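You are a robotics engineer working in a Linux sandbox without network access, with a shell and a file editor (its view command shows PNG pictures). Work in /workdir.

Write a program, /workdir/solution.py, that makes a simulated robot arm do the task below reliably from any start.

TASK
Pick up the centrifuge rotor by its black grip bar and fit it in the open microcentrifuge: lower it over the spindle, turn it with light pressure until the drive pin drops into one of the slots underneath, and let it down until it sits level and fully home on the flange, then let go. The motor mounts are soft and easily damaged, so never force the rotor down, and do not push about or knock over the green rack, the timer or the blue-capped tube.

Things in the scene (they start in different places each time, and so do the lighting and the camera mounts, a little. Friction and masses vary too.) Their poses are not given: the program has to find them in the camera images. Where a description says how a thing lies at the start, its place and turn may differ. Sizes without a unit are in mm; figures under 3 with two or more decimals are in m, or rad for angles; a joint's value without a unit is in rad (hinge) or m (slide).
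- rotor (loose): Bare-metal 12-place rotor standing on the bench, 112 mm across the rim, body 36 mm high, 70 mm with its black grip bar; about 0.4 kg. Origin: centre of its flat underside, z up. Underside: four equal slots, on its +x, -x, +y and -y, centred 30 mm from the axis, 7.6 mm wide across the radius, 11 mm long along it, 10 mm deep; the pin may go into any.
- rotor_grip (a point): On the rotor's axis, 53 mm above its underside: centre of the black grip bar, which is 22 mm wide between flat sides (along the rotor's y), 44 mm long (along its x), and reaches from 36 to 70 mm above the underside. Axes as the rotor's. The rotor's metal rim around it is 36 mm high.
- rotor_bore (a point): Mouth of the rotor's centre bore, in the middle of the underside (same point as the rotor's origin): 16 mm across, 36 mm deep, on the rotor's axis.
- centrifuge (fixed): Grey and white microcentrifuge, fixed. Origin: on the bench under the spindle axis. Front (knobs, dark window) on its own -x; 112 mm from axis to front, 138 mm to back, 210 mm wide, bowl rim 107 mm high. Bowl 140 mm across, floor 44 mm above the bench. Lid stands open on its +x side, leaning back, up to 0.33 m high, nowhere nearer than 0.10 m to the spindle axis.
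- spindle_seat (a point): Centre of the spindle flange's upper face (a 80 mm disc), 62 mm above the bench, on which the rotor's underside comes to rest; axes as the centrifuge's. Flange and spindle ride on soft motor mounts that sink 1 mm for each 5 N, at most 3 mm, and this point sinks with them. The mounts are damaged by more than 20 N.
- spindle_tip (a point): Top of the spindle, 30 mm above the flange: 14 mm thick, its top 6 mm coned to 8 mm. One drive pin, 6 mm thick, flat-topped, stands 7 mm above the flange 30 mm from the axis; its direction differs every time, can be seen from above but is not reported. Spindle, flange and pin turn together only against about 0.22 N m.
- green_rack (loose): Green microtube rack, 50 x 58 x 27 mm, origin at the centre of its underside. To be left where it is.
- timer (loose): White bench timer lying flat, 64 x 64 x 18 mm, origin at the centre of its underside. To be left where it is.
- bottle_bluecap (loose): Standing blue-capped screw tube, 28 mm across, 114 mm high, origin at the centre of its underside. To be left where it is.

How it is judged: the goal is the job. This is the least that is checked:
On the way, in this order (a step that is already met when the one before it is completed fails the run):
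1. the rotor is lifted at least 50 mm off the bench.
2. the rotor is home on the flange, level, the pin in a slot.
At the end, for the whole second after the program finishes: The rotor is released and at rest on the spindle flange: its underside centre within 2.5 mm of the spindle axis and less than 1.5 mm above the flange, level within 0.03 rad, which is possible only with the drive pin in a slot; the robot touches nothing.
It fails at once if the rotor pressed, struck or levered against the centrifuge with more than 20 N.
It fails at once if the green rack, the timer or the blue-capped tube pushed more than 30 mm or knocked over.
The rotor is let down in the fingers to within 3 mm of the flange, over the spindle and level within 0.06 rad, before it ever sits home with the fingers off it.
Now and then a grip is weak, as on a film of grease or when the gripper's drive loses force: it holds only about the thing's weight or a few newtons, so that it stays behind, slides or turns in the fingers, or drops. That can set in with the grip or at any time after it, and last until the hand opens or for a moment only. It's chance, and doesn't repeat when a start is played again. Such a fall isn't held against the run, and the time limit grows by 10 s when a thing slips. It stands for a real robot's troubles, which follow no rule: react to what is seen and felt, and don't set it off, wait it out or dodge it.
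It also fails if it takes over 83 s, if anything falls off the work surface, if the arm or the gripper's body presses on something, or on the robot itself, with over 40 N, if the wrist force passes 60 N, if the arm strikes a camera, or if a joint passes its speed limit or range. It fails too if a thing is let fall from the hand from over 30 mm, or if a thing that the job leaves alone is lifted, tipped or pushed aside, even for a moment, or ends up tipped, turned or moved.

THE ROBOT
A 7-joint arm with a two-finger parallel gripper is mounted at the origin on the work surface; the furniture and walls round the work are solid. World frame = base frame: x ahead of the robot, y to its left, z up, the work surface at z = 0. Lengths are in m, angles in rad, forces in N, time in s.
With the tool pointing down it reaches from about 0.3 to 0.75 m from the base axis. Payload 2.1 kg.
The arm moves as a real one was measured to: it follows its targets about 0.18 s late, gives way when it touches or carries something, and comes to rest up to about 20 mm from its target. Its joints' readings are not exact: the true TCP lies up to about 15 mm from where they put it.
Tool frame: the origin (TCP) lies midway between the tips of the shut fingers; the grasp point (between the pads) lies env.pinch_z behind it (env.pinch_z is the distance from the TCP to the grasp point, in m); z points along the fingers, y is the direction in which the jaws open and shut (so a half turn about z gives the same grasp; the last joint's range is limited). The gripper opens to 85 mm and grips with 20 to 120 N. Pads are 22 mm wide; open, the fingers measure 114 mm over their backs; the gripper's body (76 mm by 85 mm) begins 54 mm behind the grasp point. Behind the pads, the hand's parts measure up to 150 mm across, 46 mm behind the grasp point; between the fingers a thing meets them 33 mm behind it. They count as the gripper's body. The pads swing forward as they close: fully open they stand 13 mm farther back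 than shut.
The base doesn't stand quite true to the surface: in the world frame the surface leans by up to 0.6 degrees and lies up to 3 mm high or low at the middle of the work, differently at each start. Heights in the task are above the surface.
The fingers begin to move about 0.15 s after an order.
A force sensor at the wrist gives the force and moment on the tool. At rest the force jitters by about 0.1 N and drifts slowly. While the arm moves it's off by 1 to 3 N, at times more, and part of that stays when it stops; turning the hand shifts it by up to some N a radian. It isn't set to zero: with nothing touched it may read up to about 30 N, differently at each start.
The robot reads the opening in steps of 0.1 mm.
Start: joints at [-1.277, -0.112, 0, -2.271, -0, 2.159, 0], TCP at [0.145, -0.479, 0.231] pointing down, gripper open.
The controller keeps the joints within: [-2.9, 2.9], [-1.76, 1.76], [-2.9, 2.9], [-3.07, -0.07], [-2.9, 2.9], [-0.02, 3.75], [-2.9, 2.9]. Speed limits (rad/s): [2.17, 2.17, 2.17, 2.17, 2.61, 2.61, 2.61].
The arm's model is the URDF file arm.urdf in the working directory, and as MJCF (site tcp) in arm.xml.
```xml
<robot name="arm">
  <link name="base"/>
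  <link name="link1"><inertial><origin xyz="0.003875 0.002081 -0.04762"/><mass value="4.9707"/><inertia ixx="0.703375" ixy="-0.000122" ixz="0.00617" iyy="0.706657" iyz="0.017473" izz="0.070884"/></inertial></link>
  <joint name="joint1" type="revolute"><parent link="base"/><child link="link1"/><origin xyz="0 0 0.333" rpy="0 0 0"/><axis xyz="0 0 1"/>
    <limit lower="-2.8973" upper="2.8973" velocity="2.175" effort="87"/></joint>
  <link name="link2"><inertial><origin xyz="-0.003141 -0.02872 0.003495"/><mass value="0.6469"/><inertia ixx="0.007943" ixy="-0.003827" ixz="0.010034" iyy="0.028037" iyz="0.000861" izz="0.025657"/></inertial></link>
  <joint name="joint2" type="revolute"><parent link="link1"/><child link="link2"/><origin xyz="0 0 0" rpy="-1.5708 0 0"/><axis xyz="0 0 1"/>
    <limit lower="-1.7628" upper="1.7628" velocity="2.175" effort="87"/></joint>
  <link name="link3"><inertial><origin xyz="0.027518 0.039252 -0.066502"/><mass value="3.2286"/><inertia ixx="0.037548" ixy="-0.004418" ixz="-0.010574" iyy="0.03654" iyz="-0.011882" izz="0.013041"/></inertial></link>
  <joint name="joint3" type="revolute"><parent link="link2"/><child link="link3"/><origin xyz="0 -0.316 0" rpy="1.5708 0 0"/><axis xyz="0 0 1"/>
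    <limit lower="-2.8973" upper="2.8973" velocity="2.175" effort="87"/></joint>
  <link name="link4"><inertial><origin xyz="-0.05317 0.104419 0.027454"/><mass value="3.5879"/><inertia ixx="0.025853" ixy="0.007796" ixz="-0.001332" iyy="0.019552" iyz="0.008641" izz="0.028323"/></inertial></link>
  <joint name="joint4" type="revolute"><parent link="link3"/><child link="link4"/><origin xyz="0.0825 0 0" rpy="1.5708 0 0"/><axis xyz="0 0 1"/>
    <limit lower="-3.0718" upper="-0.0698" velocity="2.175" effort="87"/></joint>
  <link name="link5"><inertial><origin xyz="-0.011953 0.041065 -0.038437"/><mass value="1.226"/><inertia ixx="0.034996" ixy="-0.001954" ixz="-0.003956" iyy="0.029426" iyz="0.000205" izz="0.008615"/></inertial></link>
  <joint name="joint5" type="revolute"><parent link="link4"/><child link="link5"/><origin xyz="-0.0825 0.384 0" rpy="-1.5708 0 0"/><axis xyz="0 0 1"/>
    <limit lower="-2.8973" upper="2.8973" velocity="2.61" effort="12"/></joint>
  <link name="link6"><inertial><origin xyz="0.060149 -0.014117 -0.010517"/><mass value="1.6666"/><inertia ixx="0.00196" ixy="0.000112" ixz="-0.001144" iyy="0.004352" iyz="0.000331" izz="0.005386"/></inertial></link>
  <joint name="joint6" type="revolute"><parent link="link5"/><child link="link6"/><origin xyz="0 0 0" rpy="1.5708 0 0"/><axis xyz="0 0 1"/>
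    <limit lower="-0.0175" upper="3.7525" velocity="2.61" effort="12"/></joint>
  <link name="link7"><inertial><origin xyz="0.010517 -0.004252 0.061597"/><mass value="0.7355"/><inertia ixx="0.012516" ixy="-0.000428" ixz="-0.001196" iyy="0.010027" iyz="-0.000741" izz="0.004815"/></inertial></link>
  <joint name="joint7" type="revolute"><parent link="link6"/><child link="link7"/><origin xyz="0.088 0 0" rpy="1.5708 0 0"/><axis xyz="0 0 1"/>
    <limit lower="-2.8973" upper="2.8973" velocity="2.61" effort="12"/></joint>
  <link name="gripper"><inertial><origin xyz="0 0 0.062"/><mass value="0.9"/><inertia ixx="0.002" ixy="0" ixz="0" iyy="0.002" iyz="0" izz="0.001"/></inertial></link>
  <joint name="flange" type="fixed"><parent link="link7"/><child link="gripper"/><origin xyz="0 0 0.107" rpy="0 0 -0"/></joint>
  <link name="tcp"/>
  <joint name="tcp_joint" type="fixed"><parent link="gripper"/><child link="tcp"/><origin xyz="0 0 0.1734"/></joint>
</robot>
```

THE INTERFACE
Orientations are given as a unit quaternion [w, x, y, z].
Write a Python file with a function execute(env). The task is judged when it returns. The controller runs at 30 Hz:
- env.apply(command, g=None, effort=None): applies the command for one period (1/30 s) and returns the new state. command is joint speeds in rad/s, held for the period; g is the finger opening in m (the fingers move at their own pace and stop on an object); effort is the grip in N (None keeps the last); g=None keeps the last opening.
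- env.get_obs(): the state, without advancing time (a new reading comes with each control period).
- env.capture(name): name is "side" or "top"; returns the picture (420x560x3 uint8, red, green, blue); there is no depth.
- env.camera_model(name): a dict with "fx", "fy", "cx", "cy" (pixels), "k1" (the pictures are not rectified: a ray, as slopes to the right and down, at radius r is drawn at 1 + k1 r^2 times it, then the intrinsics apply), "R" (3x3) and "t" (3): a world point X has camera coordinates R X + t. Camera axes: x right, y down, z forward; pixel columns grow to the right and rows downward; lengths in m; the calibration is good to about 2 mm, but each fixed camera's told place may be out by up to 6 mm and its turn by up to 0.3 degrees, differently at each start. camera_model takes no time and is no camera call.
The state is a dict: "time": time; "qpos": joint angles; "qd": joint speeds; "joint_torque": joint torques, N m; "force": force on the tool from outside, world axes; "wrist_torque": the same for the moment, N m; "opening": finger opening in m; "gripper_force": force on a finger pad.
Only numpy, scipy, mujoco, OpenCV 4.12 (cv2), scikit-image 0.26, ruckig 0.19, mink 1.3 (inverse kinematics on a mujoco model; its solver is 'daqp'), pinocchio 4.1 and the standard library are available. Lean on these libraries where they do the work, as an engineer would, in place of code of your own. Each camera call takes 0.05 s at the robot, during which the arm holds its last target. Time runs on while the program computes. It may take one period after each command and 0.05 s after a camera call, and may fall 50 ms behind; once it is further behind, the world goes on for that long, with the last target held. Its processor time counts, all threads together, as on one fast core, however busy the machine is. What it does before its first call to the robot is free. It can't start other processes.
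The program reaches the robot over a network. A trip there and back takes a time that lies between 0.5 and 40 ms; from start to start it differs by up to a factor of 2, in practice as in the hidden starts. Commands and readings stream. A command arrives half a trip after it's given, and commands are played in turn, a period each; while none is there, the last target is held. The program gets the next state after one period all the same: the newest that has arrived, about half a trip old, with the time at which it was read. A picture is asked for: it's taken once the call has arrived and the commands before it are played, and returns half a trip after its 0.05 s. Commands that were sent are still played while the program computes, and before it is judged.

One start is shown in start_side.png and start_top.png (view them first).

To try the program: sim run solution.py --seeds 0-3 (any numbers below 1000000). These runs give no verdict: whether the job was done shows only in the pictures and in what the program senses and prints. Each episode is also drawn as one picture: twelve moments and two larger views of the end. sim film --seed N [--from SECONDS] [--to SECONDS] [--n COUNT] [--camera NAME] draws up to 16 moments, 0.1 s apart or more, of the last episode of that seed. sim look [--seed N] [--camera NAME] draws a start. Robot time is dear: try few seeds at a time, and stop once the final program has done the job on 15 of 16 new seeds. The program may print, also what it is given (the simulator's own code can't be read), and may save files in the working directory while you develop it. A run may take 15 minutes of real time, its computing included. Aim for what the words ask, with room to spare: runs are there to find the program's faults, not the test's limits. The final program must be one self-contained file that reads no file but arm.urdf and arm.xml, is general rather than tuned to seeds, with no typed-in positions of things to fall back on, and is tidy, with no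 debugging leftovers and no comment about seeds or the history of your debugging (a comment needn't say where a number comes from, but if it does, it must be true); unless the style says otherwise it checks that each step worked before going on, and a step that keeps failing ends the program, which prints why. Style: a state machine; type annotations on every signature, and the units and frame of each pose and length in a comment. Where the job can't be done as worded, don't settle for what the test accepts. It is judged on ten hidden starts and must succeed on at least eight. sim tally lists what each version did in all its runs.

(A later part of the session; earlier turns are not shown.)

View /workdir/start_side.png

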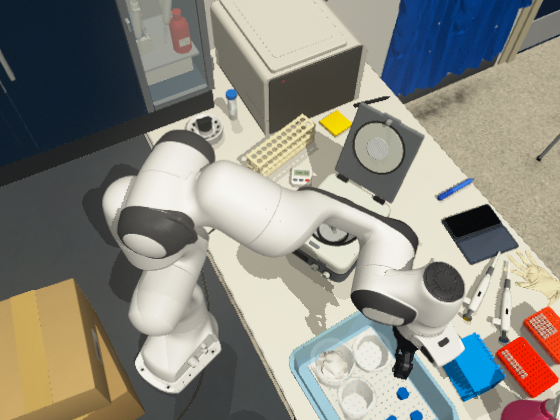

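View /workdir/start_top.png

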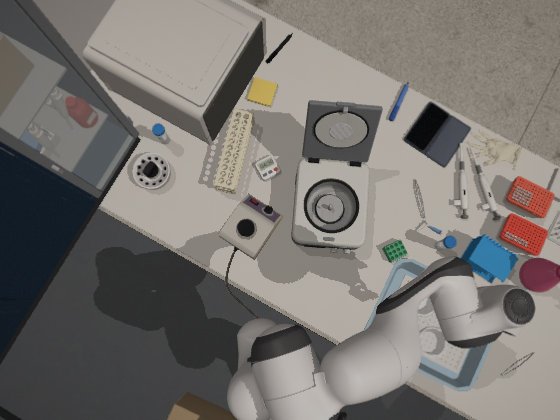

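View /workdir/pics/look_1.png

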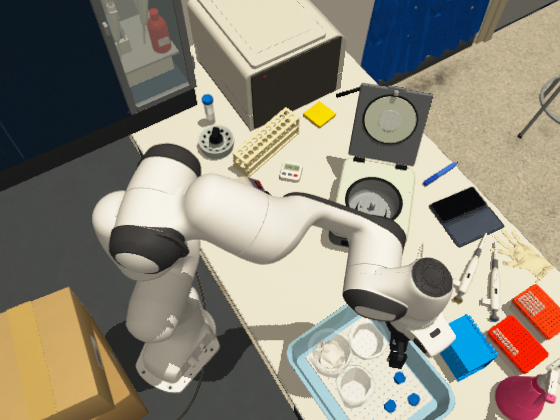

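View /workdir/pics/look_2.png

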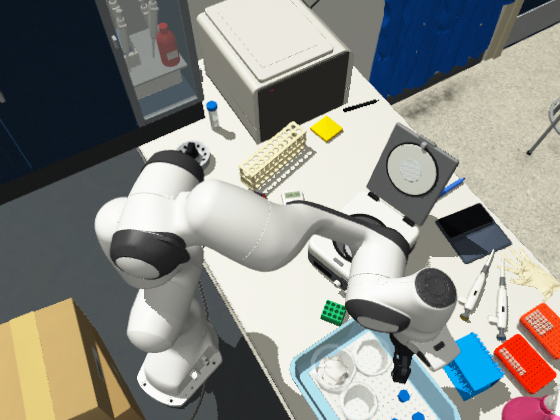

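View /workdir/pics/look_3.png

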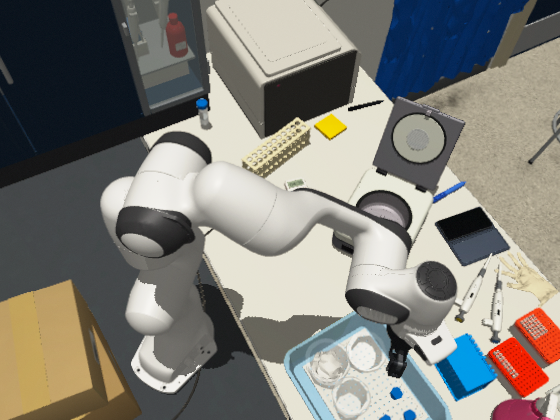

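```bash
cd /workdir; mkdir -p dev data; cat > dev/probe0.py <<'E'
import numpy as np, pickle, time, os
def execute(env):
    d={}
    for n in ("top","side"):
        d[n]=env.capture(n); d[n+"_m"]=env.camera_model(n)
    d["top2"]=env.capture("top")
    o=env.get_obs(); d["obs"]=o
    np.set_printoptions(precision=4,suppress=True)
    for n in ("top","side"):
        m=d[n+"_m"]; R=np.array(m["R"]); print(n,{k:m[k] for k in ("fx","fy","cx","cy","k1")}, -R.T@np.array(m["t"]), R[2])
    print(o, env.pinch_z, [a for a in dir(env) if not a.startswith('_')])
    k=len([f for f in os.listdir("data") if f.startswith("p0_")])
    pickle.dump(d,open(f"data/p0_{int(time.time()*1000)}.pkl","wb"))
E
time sim run dev/probe0.py --seeds 0-3; ls data pics; for s in 4 5 6 7 8 9 10 11; do sim look --seed $s --camera top; done
```

```text
seed 0: ran (1.45 s)
  peaks (forces smoothed over 0.04 s; joint_speed as a share of its limit): {'wrist_N': 0.06, 'joint_speed': 0.0}
  printed:
    top {'fx': 546.967213797721, 'fy': 546.967213797721, 'cx': 280.5280611503554, 'cy': 208.60313248515914, 'k1': -0.018322345073663482} [ 0.1945 -0.0132  1.604 ] [ 0.1598  0.0039 -0.9871]
    side {'fx': 562.8175770820159, 'fy': 562.8175770820159, 'cx': 278.2565719793615, 'cy': 202.23141190307808, 'k1': 0.07288229611625772} [-0.3233 -0.4575  1.4052] [ 0.4718  0.2687 -0.8398]
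    {'time': 0.15, 'qpos': array([-1.277 , -0.1112,  0.    , -2.2734,  0.    ,  2.1593, -0.    ]), 'qd': array([-0.0018, -0.0017, -0.0026, -0.0019,  0.0003,  0.0009, -0.0014]), 'joint_torque': array([ -0.0104, -26.3399,  -0.1586,  22.8458,   0.5679,   2.5522,
             0.0315]), 'force': array([ 2.3132,  4.6004, -7.4904]), 'wrist_torque': array([ 0.1387, -0.0118,  0.0433]), 'gripper_force': 0.0, 'opening': 0.085386} 0.0187 ['IKError', 'apply', 'camera_model', 'capture', 'get_obs', 'pinch_z']
seed 1: ran (1.46 s)
  peaks (forces smoothed over 0.04 s; joint_speed as a share of its limit): {'wrist_N': 0.05, 'joint_speed': 0.0}
  printed:
    top {'fx': 546.967213797721, 'fy': 546.967213797721, 'cx': 280.5280611503554, 'cy': 208.60313248515914, 'k1': -0.018322345073663482} [ 0.2072 -0.0141  1.5985] [ 0.131  -0.0057 -0.9914]
    side {'fx': 562.8175770820159, 'fy': 562.8175770820159, 'cx': 278.2565719793615, 'cy': 202.23141190307808, 'k1': 0.07288229611625772} [-0.2941 -0.4439  1.4342] [ 0.4492  0.2498 -0.8578]
    {'time': 0.1583, 'qpos': array([-1.277 , -0.1112,  0.    , -2.2734,  0.    ,  2.1593,  0.    ]), 'qd': array([ 0.0013,  0.0011,  0.0024,  0.0024, -0.0012,  0.0003,  0.0025]), 'joint_torque': array([  0.2421, -26.4626,   0.1072,  22.7852,   0.5737,   2.5522,
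             0.023 ]), 'force': array([ 0.661 , -4.1322, -2.0126]), 'wrist_torque': array([ 0.0109, -0.0009,  0.013 ]), 'gripper_force': 0.0, 'opening': 0.085386} 0.0187 ['IKError', 'apply', 'camera_model', 'capture', 'get_obs', 'pinch_z']
seed 2: ran (1.46 s)
  peaks (forces smoothed over 0.04 s; joint_speed as a share of its limit): {'wrist_N': 0.09, 'joint_speed': 0.0}
  printed:
    top {'fx': 546.967213797721, 'fy': 546.967213797721, 'cx': 280.5280611503554, 'cy': 208.60313248515914, 'k1': -0.018322345073663482} [ 0.1774 -0.0338  1.6245] [ 0.1585  0.0095 -0.9873]
    side {'fx': 562.8175770820159, 'fy': 562.8175770820159, 'cx': 278.2565719793615, 'cy': 202.23141190307808, 'k1': 0.07288229611625772} [-0.3033 -0.4596  1.4182] [ 0.4719  0.2865 -0.8338]
    {'time': 0.1583, 'qpos': array([-1.277 , -0.1112, -0.    , -2.2734, -0.    ,  2.1593,  0.    ]), 'qd': array([-0.0001,  0.0006, -0.0006,  0.0007,  0.0016,  0.003 ,  0.0004]), 'joint_torque': array([ -0.0899, -26.2902,  -0.2308,  22.838 ,   0.5822,   2.4993,
             0.0258]), 'force': array([-0.3474, -1.437 , -6.313 ]), 'wrist_torque': array([ 0.0438, -0.0923,  0.027 ]), 'gripper_force': 0.0, 'opening': 0.085386} 0.0187 ['IKError', 'apply', 'camera_model', 'capture', 'get_obs', 'pinch_z']
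seed 3: ran (1.45 s)
  peaks (forces smoothed over 0.04 s; joint_speed as a share of its limit): {'wrist_N': 0.09, 'joint_speed': 0.0}
  printed:
    top {'fx': 546.967213797721, 'fy': 546.967213797721, 'cx': 280.5280611503554, 'cy': 208.60313248515914, 'k1': -0.018322345073663482} [ 0.1795 -0.0276  1.6158] [ 0.1551  0.0046 -0.9879]
    side {'fx': 562.8175770820159, 'fy': 562.8175770820159, 'cx': 278.2565719793615, 'cy': 202.23141190307808, 'k1': 0.07288229611625772} [-0.3379 -0.4563  1.4087] [ 0.4809  0.273  -0.8332]
    {'time': 0.15, 'qpos': array([-1.277 , -0.1112,  0.    , -2.2734,  0.    ,  2.1593, -0.    ]), 'qd': array([ 0.0006, -0.0009, -0.0005,  0.0003,  0.0003,  0.0017,  0.0007]), 'joint_torque': array([ -0.2758, -26.4791,  -0.4323,  22.7779,   0.5617,   2.5141,
             0.0145]), 'force': array([ 2.1412, -0.0354,  0.1583]), 'wrist_torque': array([-0.0043, -0.0325,  0.0148]), 'gripper_force': 0.0, 'opening': 0.085386} 0.0187 ['IKError', 'apply', 'camera_model', 'capture', 'get_obs', 'pinch_z']
4 run
data:
p0_1799220750156.pkl
p0_1799220750331.pkl
p0_1799220750578.pkl
p0_1799220751719.pkl

pics:
look_1.png
look_2.png
look_3.png
look_4.png
look_5.png
look_6.png
picture: /workdir/pics/look_7.png
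picture: /workdir/pics/look_8.png
picture: /workdir/pics/look_9.png
picture: /workdir/pics/look_10.png
picture: /workdir/pics/look_11.png
picture: /workdir/pics/look_12.png
picture: /workdir/pics/look_13.png
picture: /workdir/pics/look_14.png

real	0m7.962s
user	0m0.019s
sys	0m0.011s
```

```bash
cd /workdir; cat > dev/m.py <<'E'
import cv2,numpy as np
ims=[cv2.imread(f"pics/look_{i}.png") for i in range(7,15)]
ims=[i[60:330,80:500] for i in ims]
cv2.imwrite("data/m.png",cv2.resize(np.vstack([np.hstack(ims[i:i+2]) for i in range(0,8,2)]),None,fx=1.5,fy=1.5,interpolation=cv2.INTER_CUBIC))
import pickle,glob
rows=[]
for f in sorted(glob.glob("data/p0_*")):
    d=pickle.load(open(f,"rb")); print(np.abs(d['top'].astype(int)-d['top2']).mean())
    rows.append(d['top'][90:290,100:420,::-1])
cv2.imwrite("data/m2.png",cv2.resize(np.vstack([np.hstack(rows[:2]),np.hstack(rows[2:])]),None,fx=3,fy=3,interpolation=cv2.INTER_CUBIC))
E
python3 dev/m.py
```

View /workdir/data/m.png

View /workdir/data/m2.png

```text
0.5684722222222223
0.5729478458049887
0.5863732993197279
0.5590391156462585
```

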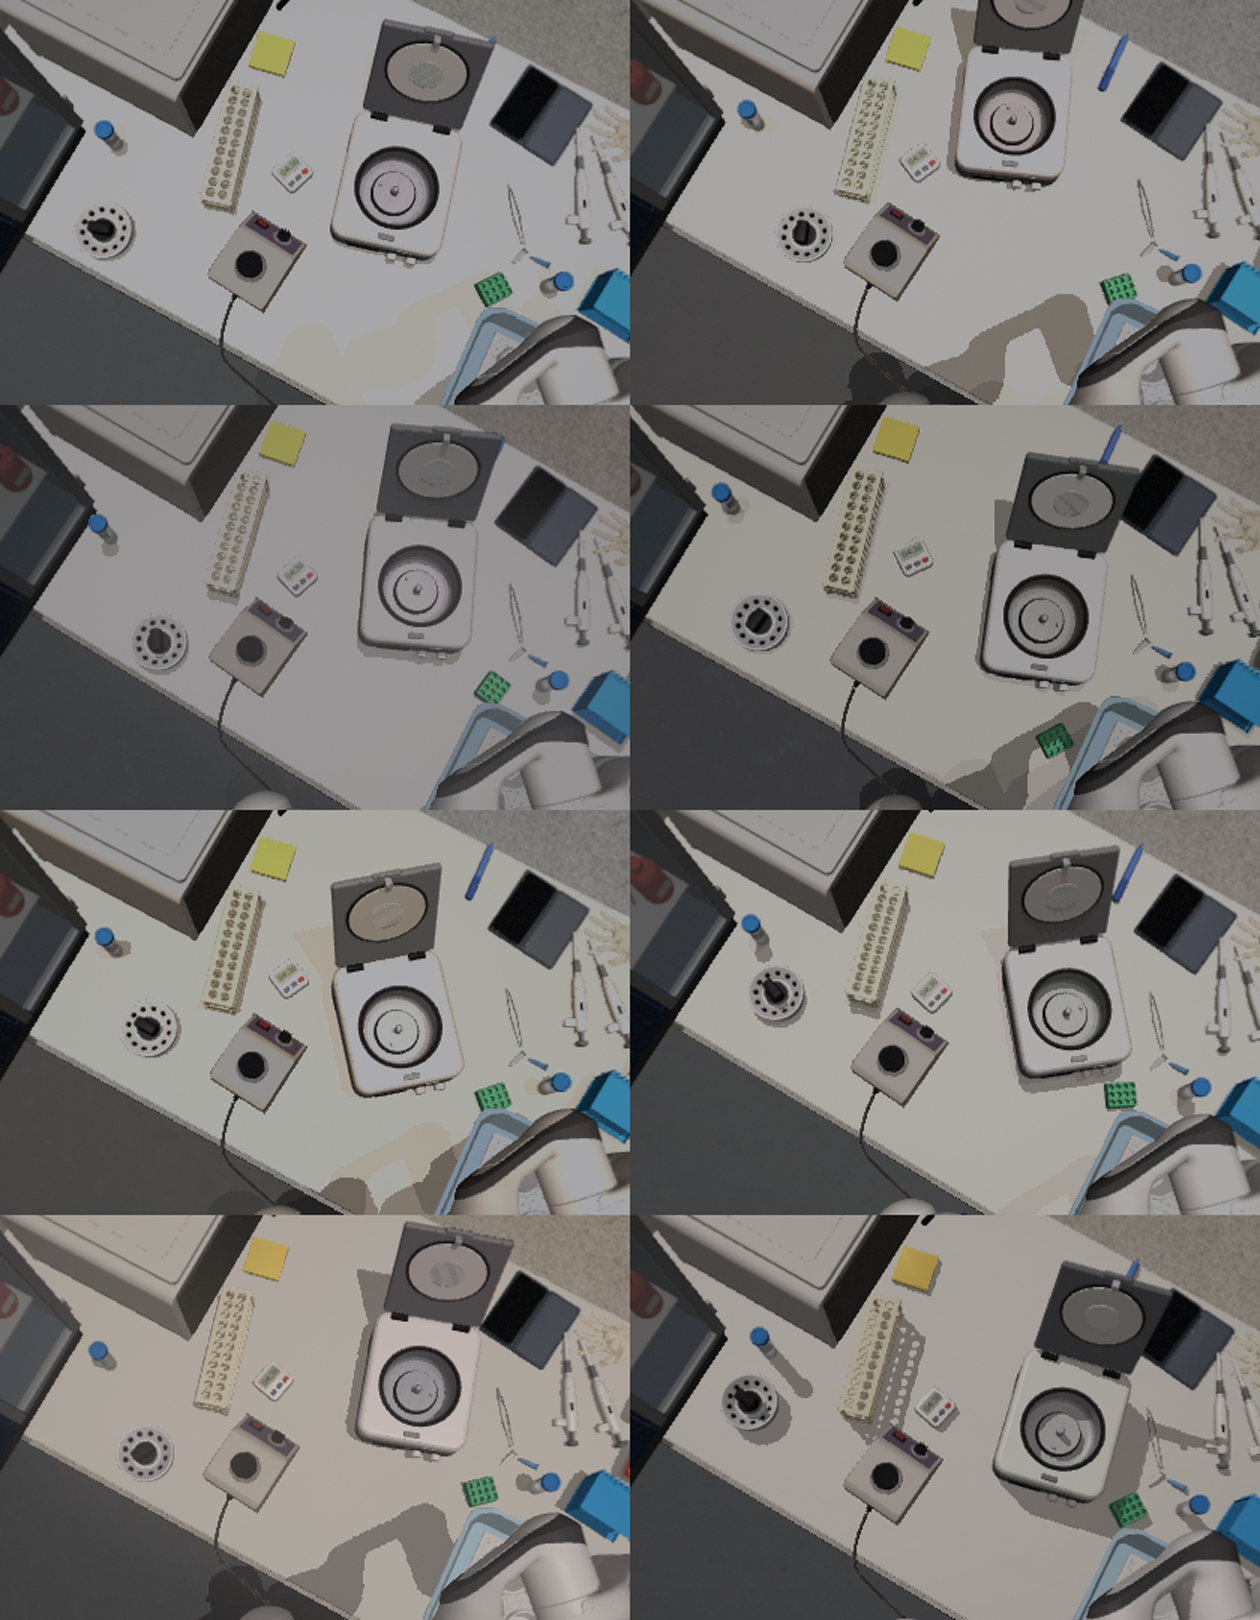

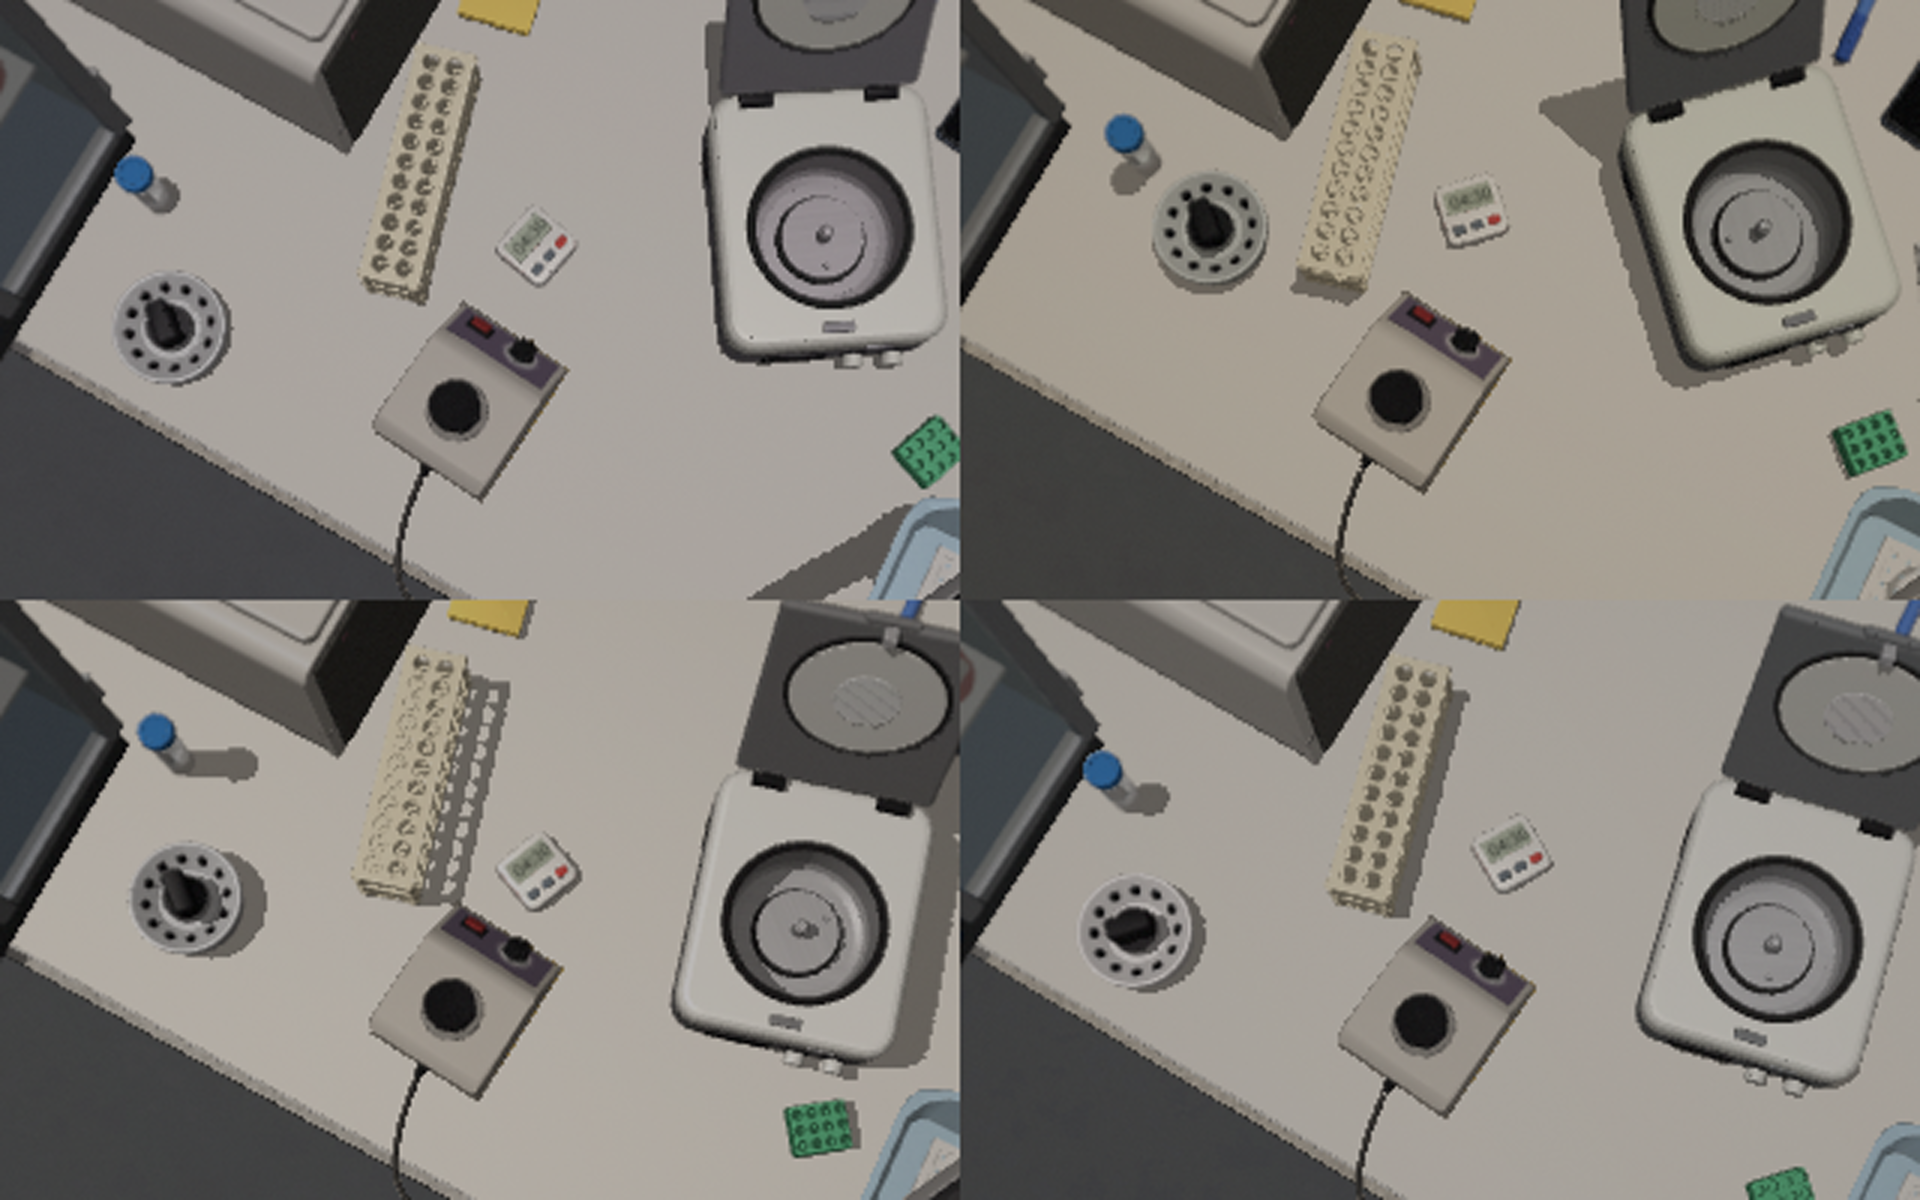

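```bash
cd /workdir; sim look --camera foo; cat > dev/cam.py <<'E'
import numpy as np, cv2
def proj(m,X):
    X=np.asarray(X,float); c=X@np.array(m['R']).T+np.array(m['t']); s=c[...,:2]/c[...,2:]
    s=s*(1+m['k1']*(s**2).sum(-1,keepdims=True)); return s*[m['fx'],m['fy']]+[m['cx'],m['cy']]
def back(m,uv,z):
    d=(np.array(uv,float)-[m['cx'],m['cy']])/[m['fx'],m['fy']]; s=d.copy()
    for _ in range(8): s=d/(1+m['k1']*(s**2).sum())
    R=np.array(m['R']); o=-R.T@np.array(m['t']); r=R.T@np.r_[s,1]; return o+r*(z-o[2])/r[2]
def rect(img,m,x0,x1,y0,y1,z,res):
    xs=np.arange(x1,x0,-res); ys=np.arange(y1,y0,-res)
    X=np.stack(np.broadcast_arrays(xs[:,None],ys[None,:],z),-1); uv=proj(m,X).astype(np.float32)
    return cv2.remap(img,uv[...,0],uv[...,1],cv2.INTER_CUBIC)
E
cat > dev/v.py <<'E'
import sys; sys.path.insert(0,'dev')
from cam import *; import pickle,glob
fs=sorted(glob.glob("data/p0_*")); d=pickle.load(open(fs[0],'rb'))
im=rect(d['top'],d['top_m'],-0.1,1.0,-0.8,0.9,0,0.001)[...,::-1].copy()
for x in np.arange(0,1,0.1): cv2.line(im,(0,int((1-x)*1000)),(1700,int((1-x)*1000)),(0,255,0),1); cv2.putText(im,f"{x:.1f}",(0,int((1-x)*1000)),0,0.6,(0,255,255),2)
for y in np.arange(-.7,.9,0.1): cv2.line(im,(int((.9-y)*1000),0),(int((.9-y)*1000),1100),(0,255,0),1); cv2.putText(im,f"{y:.1f}",(int((.9-y)*1000),20),0,0.6,(0,255,255),2)
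cv2.imwrite("data/m.png",im)
R=[(157,199),(183,166),(162,189),(158,200)]; C=[(376,165),(369,164),(368,198),(373,203)]
a=[];b=[];c=[]
for f in fs:
    d=pickle.load(open(f,'rb')); print(f, np.round(-np.array(d['top_m']['R']).T@d['top_m']['t'],3))
for f,r,k in zip(fs,R,C):
    d=pickle.load(open(f,'rb')); pr=back(d['top_m'],r,.036); pc=back(d['top_m'],k,.107); print(pr,pc)
    z=lambda im,p:cv2.resize(im[int(p[1])-32:int(p[1])+32,int(p[0])-32:int(p[0])+32,::-1],None,fx=7,fy=7,interpolation=cv2.INTER_NEAREST)
    a.append(z(d['top'],r)); b.append(z(d['top'],k)); c.append(z(d['side'],proj(d['side_m'],pr)))
cv2.imwrite("data/m2.png",np.vstack([np.hstack(a),np.hstack(b),np.hstack(c)]))
E
python3 dev/v.py
```

View /workdir/data/m.png

View /workdir/data/m2.png

```text
data/p0_1799220750156.pkl [ 0.179 -0.028  1.616]
data/p0_1799220750331.pkl [ 0.207 -0.014  1.599]
data/p0_1799220750578.pkl [ 0.177 -0.034  1.625]
data/p0_1799220751719.pkl [ 0.195 -0.013  1.604]
[0.46090019 0.342451   0.036     ] [ 0.53745621 -0.29188479  0.107     ]
[0.5441065  0.25846804 0.036     ] [ 0.52492741 -0.27131283  0.107     ]
[0.50243846 0.33169771 0.036     ] [ 0.44351522 -0.26612741  0.107     ]
[0.47307786 0.3504951  0.036     ] [ 0.45317632 -0.26397643  0.107     ]
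refused: cameras: side, top
```

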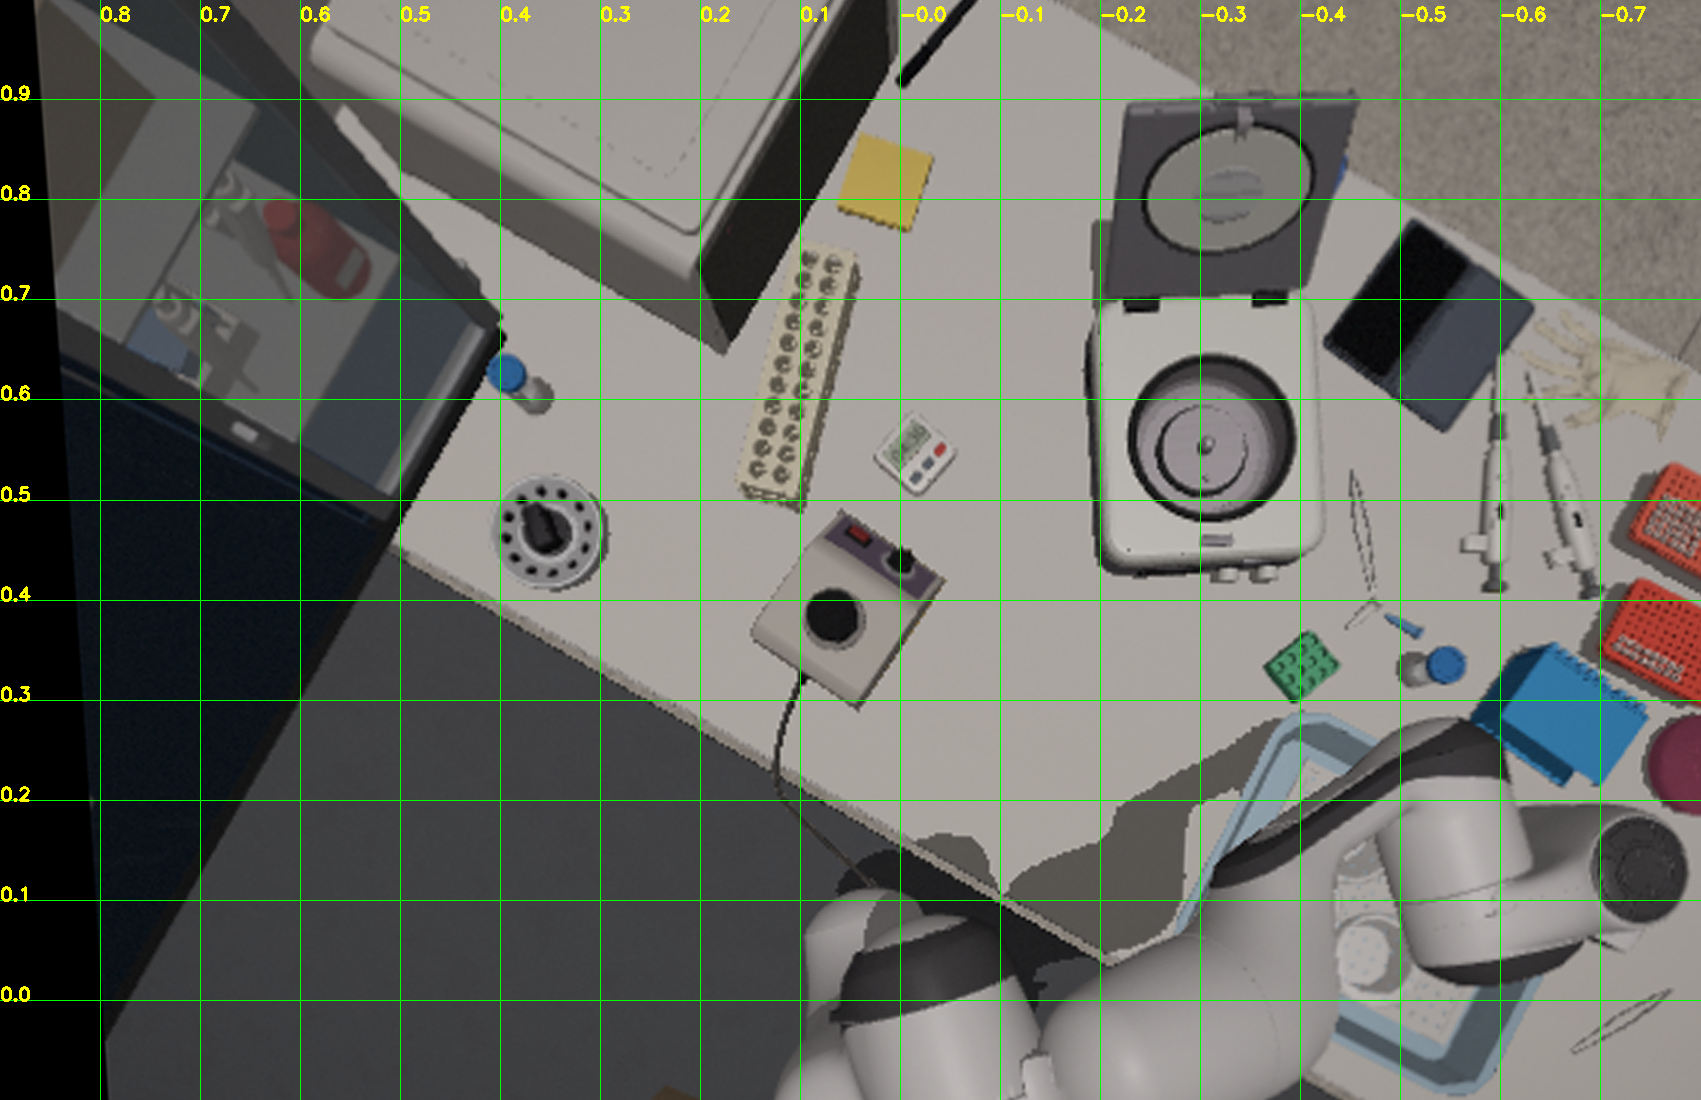

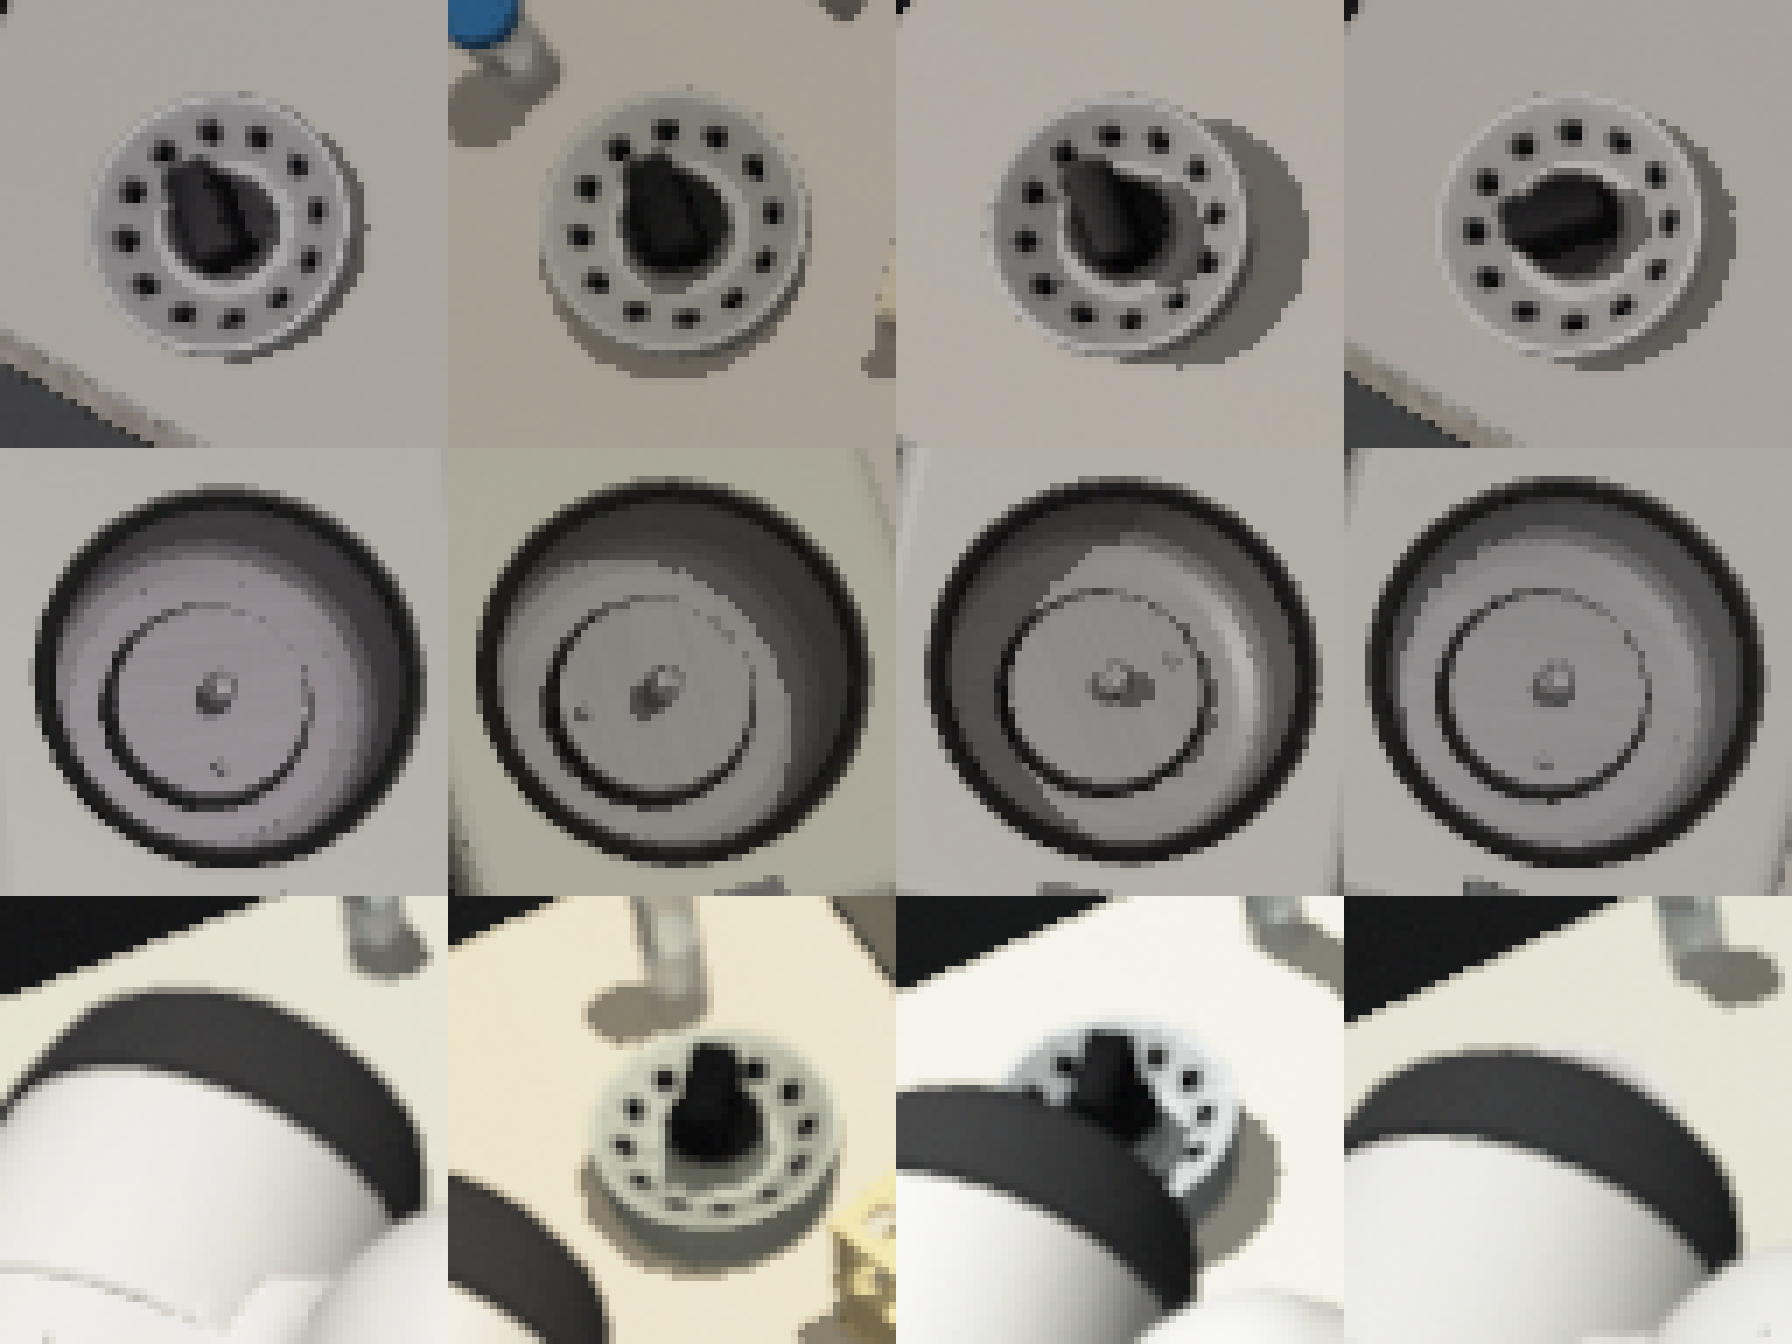

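```bash
cd /workdir; cat > dev/probe1.py <<'E'
import numpy as np, pickle, time, mujoco
from scipy.spatial.transform import Rotation as Rot
M=mujoco.MjModel.from_xml_path("arm.xml"); D=mujoco.MjData(M)
def fk(q):
    D.qpos[:]=q; mujoco.mj_kinematics(M,D); mujoco.mj_comPos(M,D)
    J=np.zeros((6,7)); mujoco.mj_jacSite(M,D,J[:3],J[3:],0); return D.site_xpos[0].copy(),D.site_xmat[0].reshape(3,3).copy(),J
def down(y): return Rot.from_euler('z',y).as_matrix()@np.diag([1,-1,-1.])
def ik(p,R,q,q3=0):
    q=q.copy()
    for _ in range(60):
        x,r,J=fk(q); e=np.r_[p-x,Rot.from_matrix(R@r.T).as_rotvec(),q3-q[2]]
        dq=np.linalg.solve(np.vstack([J,np.eye(7)[2]]),e); q+=dq*min(1,.3/max(np.abs(dq).max(),1e-9))
    return q
def execute(env):
    log=[];pics=[]; o=env.get_obs(); qc=o['qpos'].copy()
    def step(qn,g=None):
        nonlocal qc
        o=env.apply((qn-qc)*30,g); qc=qn.copy(); log.append(dict(o,qc=qc)); return o
    def go(qn,T,hold=0.7,g=None):
        q0=qc.copy(); n=int(T*30)
        for i in range(1,n+1):
            s=i/n; step(q0+(qn-q0)*(10*s**3-15*s**4+6*s**5),g)
        for i in range(int(hold*30)): o=step(qn)
        return o
    def snap(tag): pics.append(dict(tag=tag,top=env.capture('top'),side=env.capture('side'),obs=env.get_obs()))
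    def mv(p,y,T,q3=0,g=None,hold=.7):
        o=go(ik(np.array(p),down(y),qc,q3),T,hold,g); x,r,_=fk(o['qpos']); print(p,y,np.round((x-p)*1e3,1),np.round(o['qpos']-qc,4),np.round(o['force'],2),np.round(o['wrist_torque'],3))
    snap('start')
    mv([.4,-.15,.26],0,2); snap('mid')
    mv([.47,.32,.17],0,2); snap('rotor')
    mv([.47,.32,.17],1.3,1.5,g=0.0); snap('rotor90')
    mv([.42,.0,.25],0,1.5,g=.022); snap('mid')
    mv([.45,-.265,.17],0,1.5); snap('c')
    mv([.45,-.265,.17],-1.57,1.5); snap('c90')
    mv([.45,-.265,.17],-1.57,1.5,q3=.6); snap('c90s')
    mv([.45,-.265,.17],-1.57,2,q3=-.6); snap('c90s-')
    mv([.45,-.265,.20],-1.57,1.5)
    # slow lines
    for d in ([0,0,-.03],[.02,0,0],[-.02,0,0],[0,.02,0],[0,-.02,0],[0,0,.03]):
        x,_,_=fk(qc); q0=qc.copy(); q1=ik(x+d,down(-1.57),qc)
        for i in range(1,61): step(q0+(q1-q0)*i/60)
        for i in range(15): step(q1)
    pickle.dump(dict(log=log,pics=pics,top_m=env.camera_model('top'),side_m=env.camera_model('side')),open("data/p1.pkl","wb"))
E
time sim run dev/probe1.py --seeds 0; python3 -c "import matplotlib; print(matplotlib.__version__)"
cat > dev/v.py <<'E'
import sys; sys.path.insert(0,'dev')
from cam import *; import pickle,glob
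from probe1 import fk
d=pickle.load(open("data/p1.pkl",'rb'))
a=[]
for p in d['pics'][1:]:
    x=fk(p['obs']['qpos'])[0]
    for n in('top','side'):
        u=proj(d[n+'_m'],x); im=cv2.getRectSubPix(p[n],(120,120),(int(u[0])+.5,int(u[1])+.5))[...,::-1]
        im=cv2.resize(im,None,fx=4,fy=4,interpolation=cv2.INTER_CUBIC); cv2.circle(im,(236,236),3,(0,0,255),-1); cv2.putText(im,p['tag']+n,(0,20),0,.7,(0,0,255),2); a.append(im)
cv2.imwrite("data/m.png",np.vstack([np.hstack(a[i:i+4]) for i in range(0,16,4)]))
E
python3 dev/v.py
```

View /workdir/data/m.png

```text
seed 0: ran (38.52 s)
  peaks (forces smoothed over 0.04 s; joint_speed as a share of its limit): {'wrist_N': 1.83, 'joint_speed': 0.73}
  printed:
    [0.4, -0.15, 0.26] 0 [ 8.1 -1.3 -5.1] [-0.0031  0.0292  0.0079  0.0127  0.      0.0185  0.0245] [-6.59  0.22 -7.69] [-0.128  0.248  0.067]
    [0.47, 0.32, 0.17] 0 [-5.4 -2.5 -3.1] [-0.0043 -0.0074  0.0059 -0.0175  0.      0.0036 -0.0171] [-7.15 -0.43 -7.64] [-0.101  0.227  0.057]
    [0.47, 0.32, 0.17] 1.3 [-5.4 -2.5 -3.1] [-0.0043 -0.0074  0.0059 -0.0175  0.      0.0036  0.0228] [ -5.13 -10.    -7.67] [-0.448 -0.011  0.116]
    [0.42, 0.0, 0.25] 0 [ 6.8  0.2 -4.4] [ 0.009   0.0266 -0.01    0.012   0.      0.0149 -0.0193] [-6.74 -0.06 -7.46] [-0.131  0.235  0.063]
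    [0.45, -0.265, 0.17] 0 [-4.8  4.2 -3.4] [ 0.0103 -0.0075 -0.008  -0.0177  0.      0.0034  0.0221] [-6.66  0.5  -7.6 ] [-0.137  0.228  0.06 ]
    [0.45, -0.265, 0.17] -1.57 [-4.8  4.1 -3.3] [ 0.0103 -0.0075 -0.008  -0.0176  0.      0.0034 -0.0175] [ 4.57  3.87 -7.62] [ 0.165 -0.14   0.044]
    [0.45, -0.265, 0.17] -1.57 [-3.6  4.7 -1. ] [ 0.0183 -0.0149 -0.0179 -0.0177  0.0218  0.0038 -0.0272] [ 4.51  3.88 -7.58] [ 0.156 -0.125  0.045]
    [0.45, -0.265, 0.17] -1.57 [-6.   1.9 -3. ] [-0.0127 -0.0102  0.0153 -0.0177 -0.0239  0.0038  0.0197] [ 4.75  3.81 -7.81] [ 0.202 -0.155  0.037]
    [0.45, -0.265, 0.2] -1.57 [ 3.3  1.3 -9.1] [ 0.0194  0.013  -0.0166 -0.012   0.0085  0.0335 -0.0037] [ 4.74  3.75 -7.65] [ 0.176 -0.123  0.048]
seed 0 drawn, picture: /workdir/pics/film_5_0.png
1 run

real	1m18.965s
user	0m0.021s
sys	0m0.013s
Traceback (most recent call last):
  File "<string>", line 1, in <module>
    import matplotlib; print(matplotlib.__version__)
    ^^^^^^^^^^^^^^^^^
ModuleNotFoundError: No module named 'matplotlib'
```

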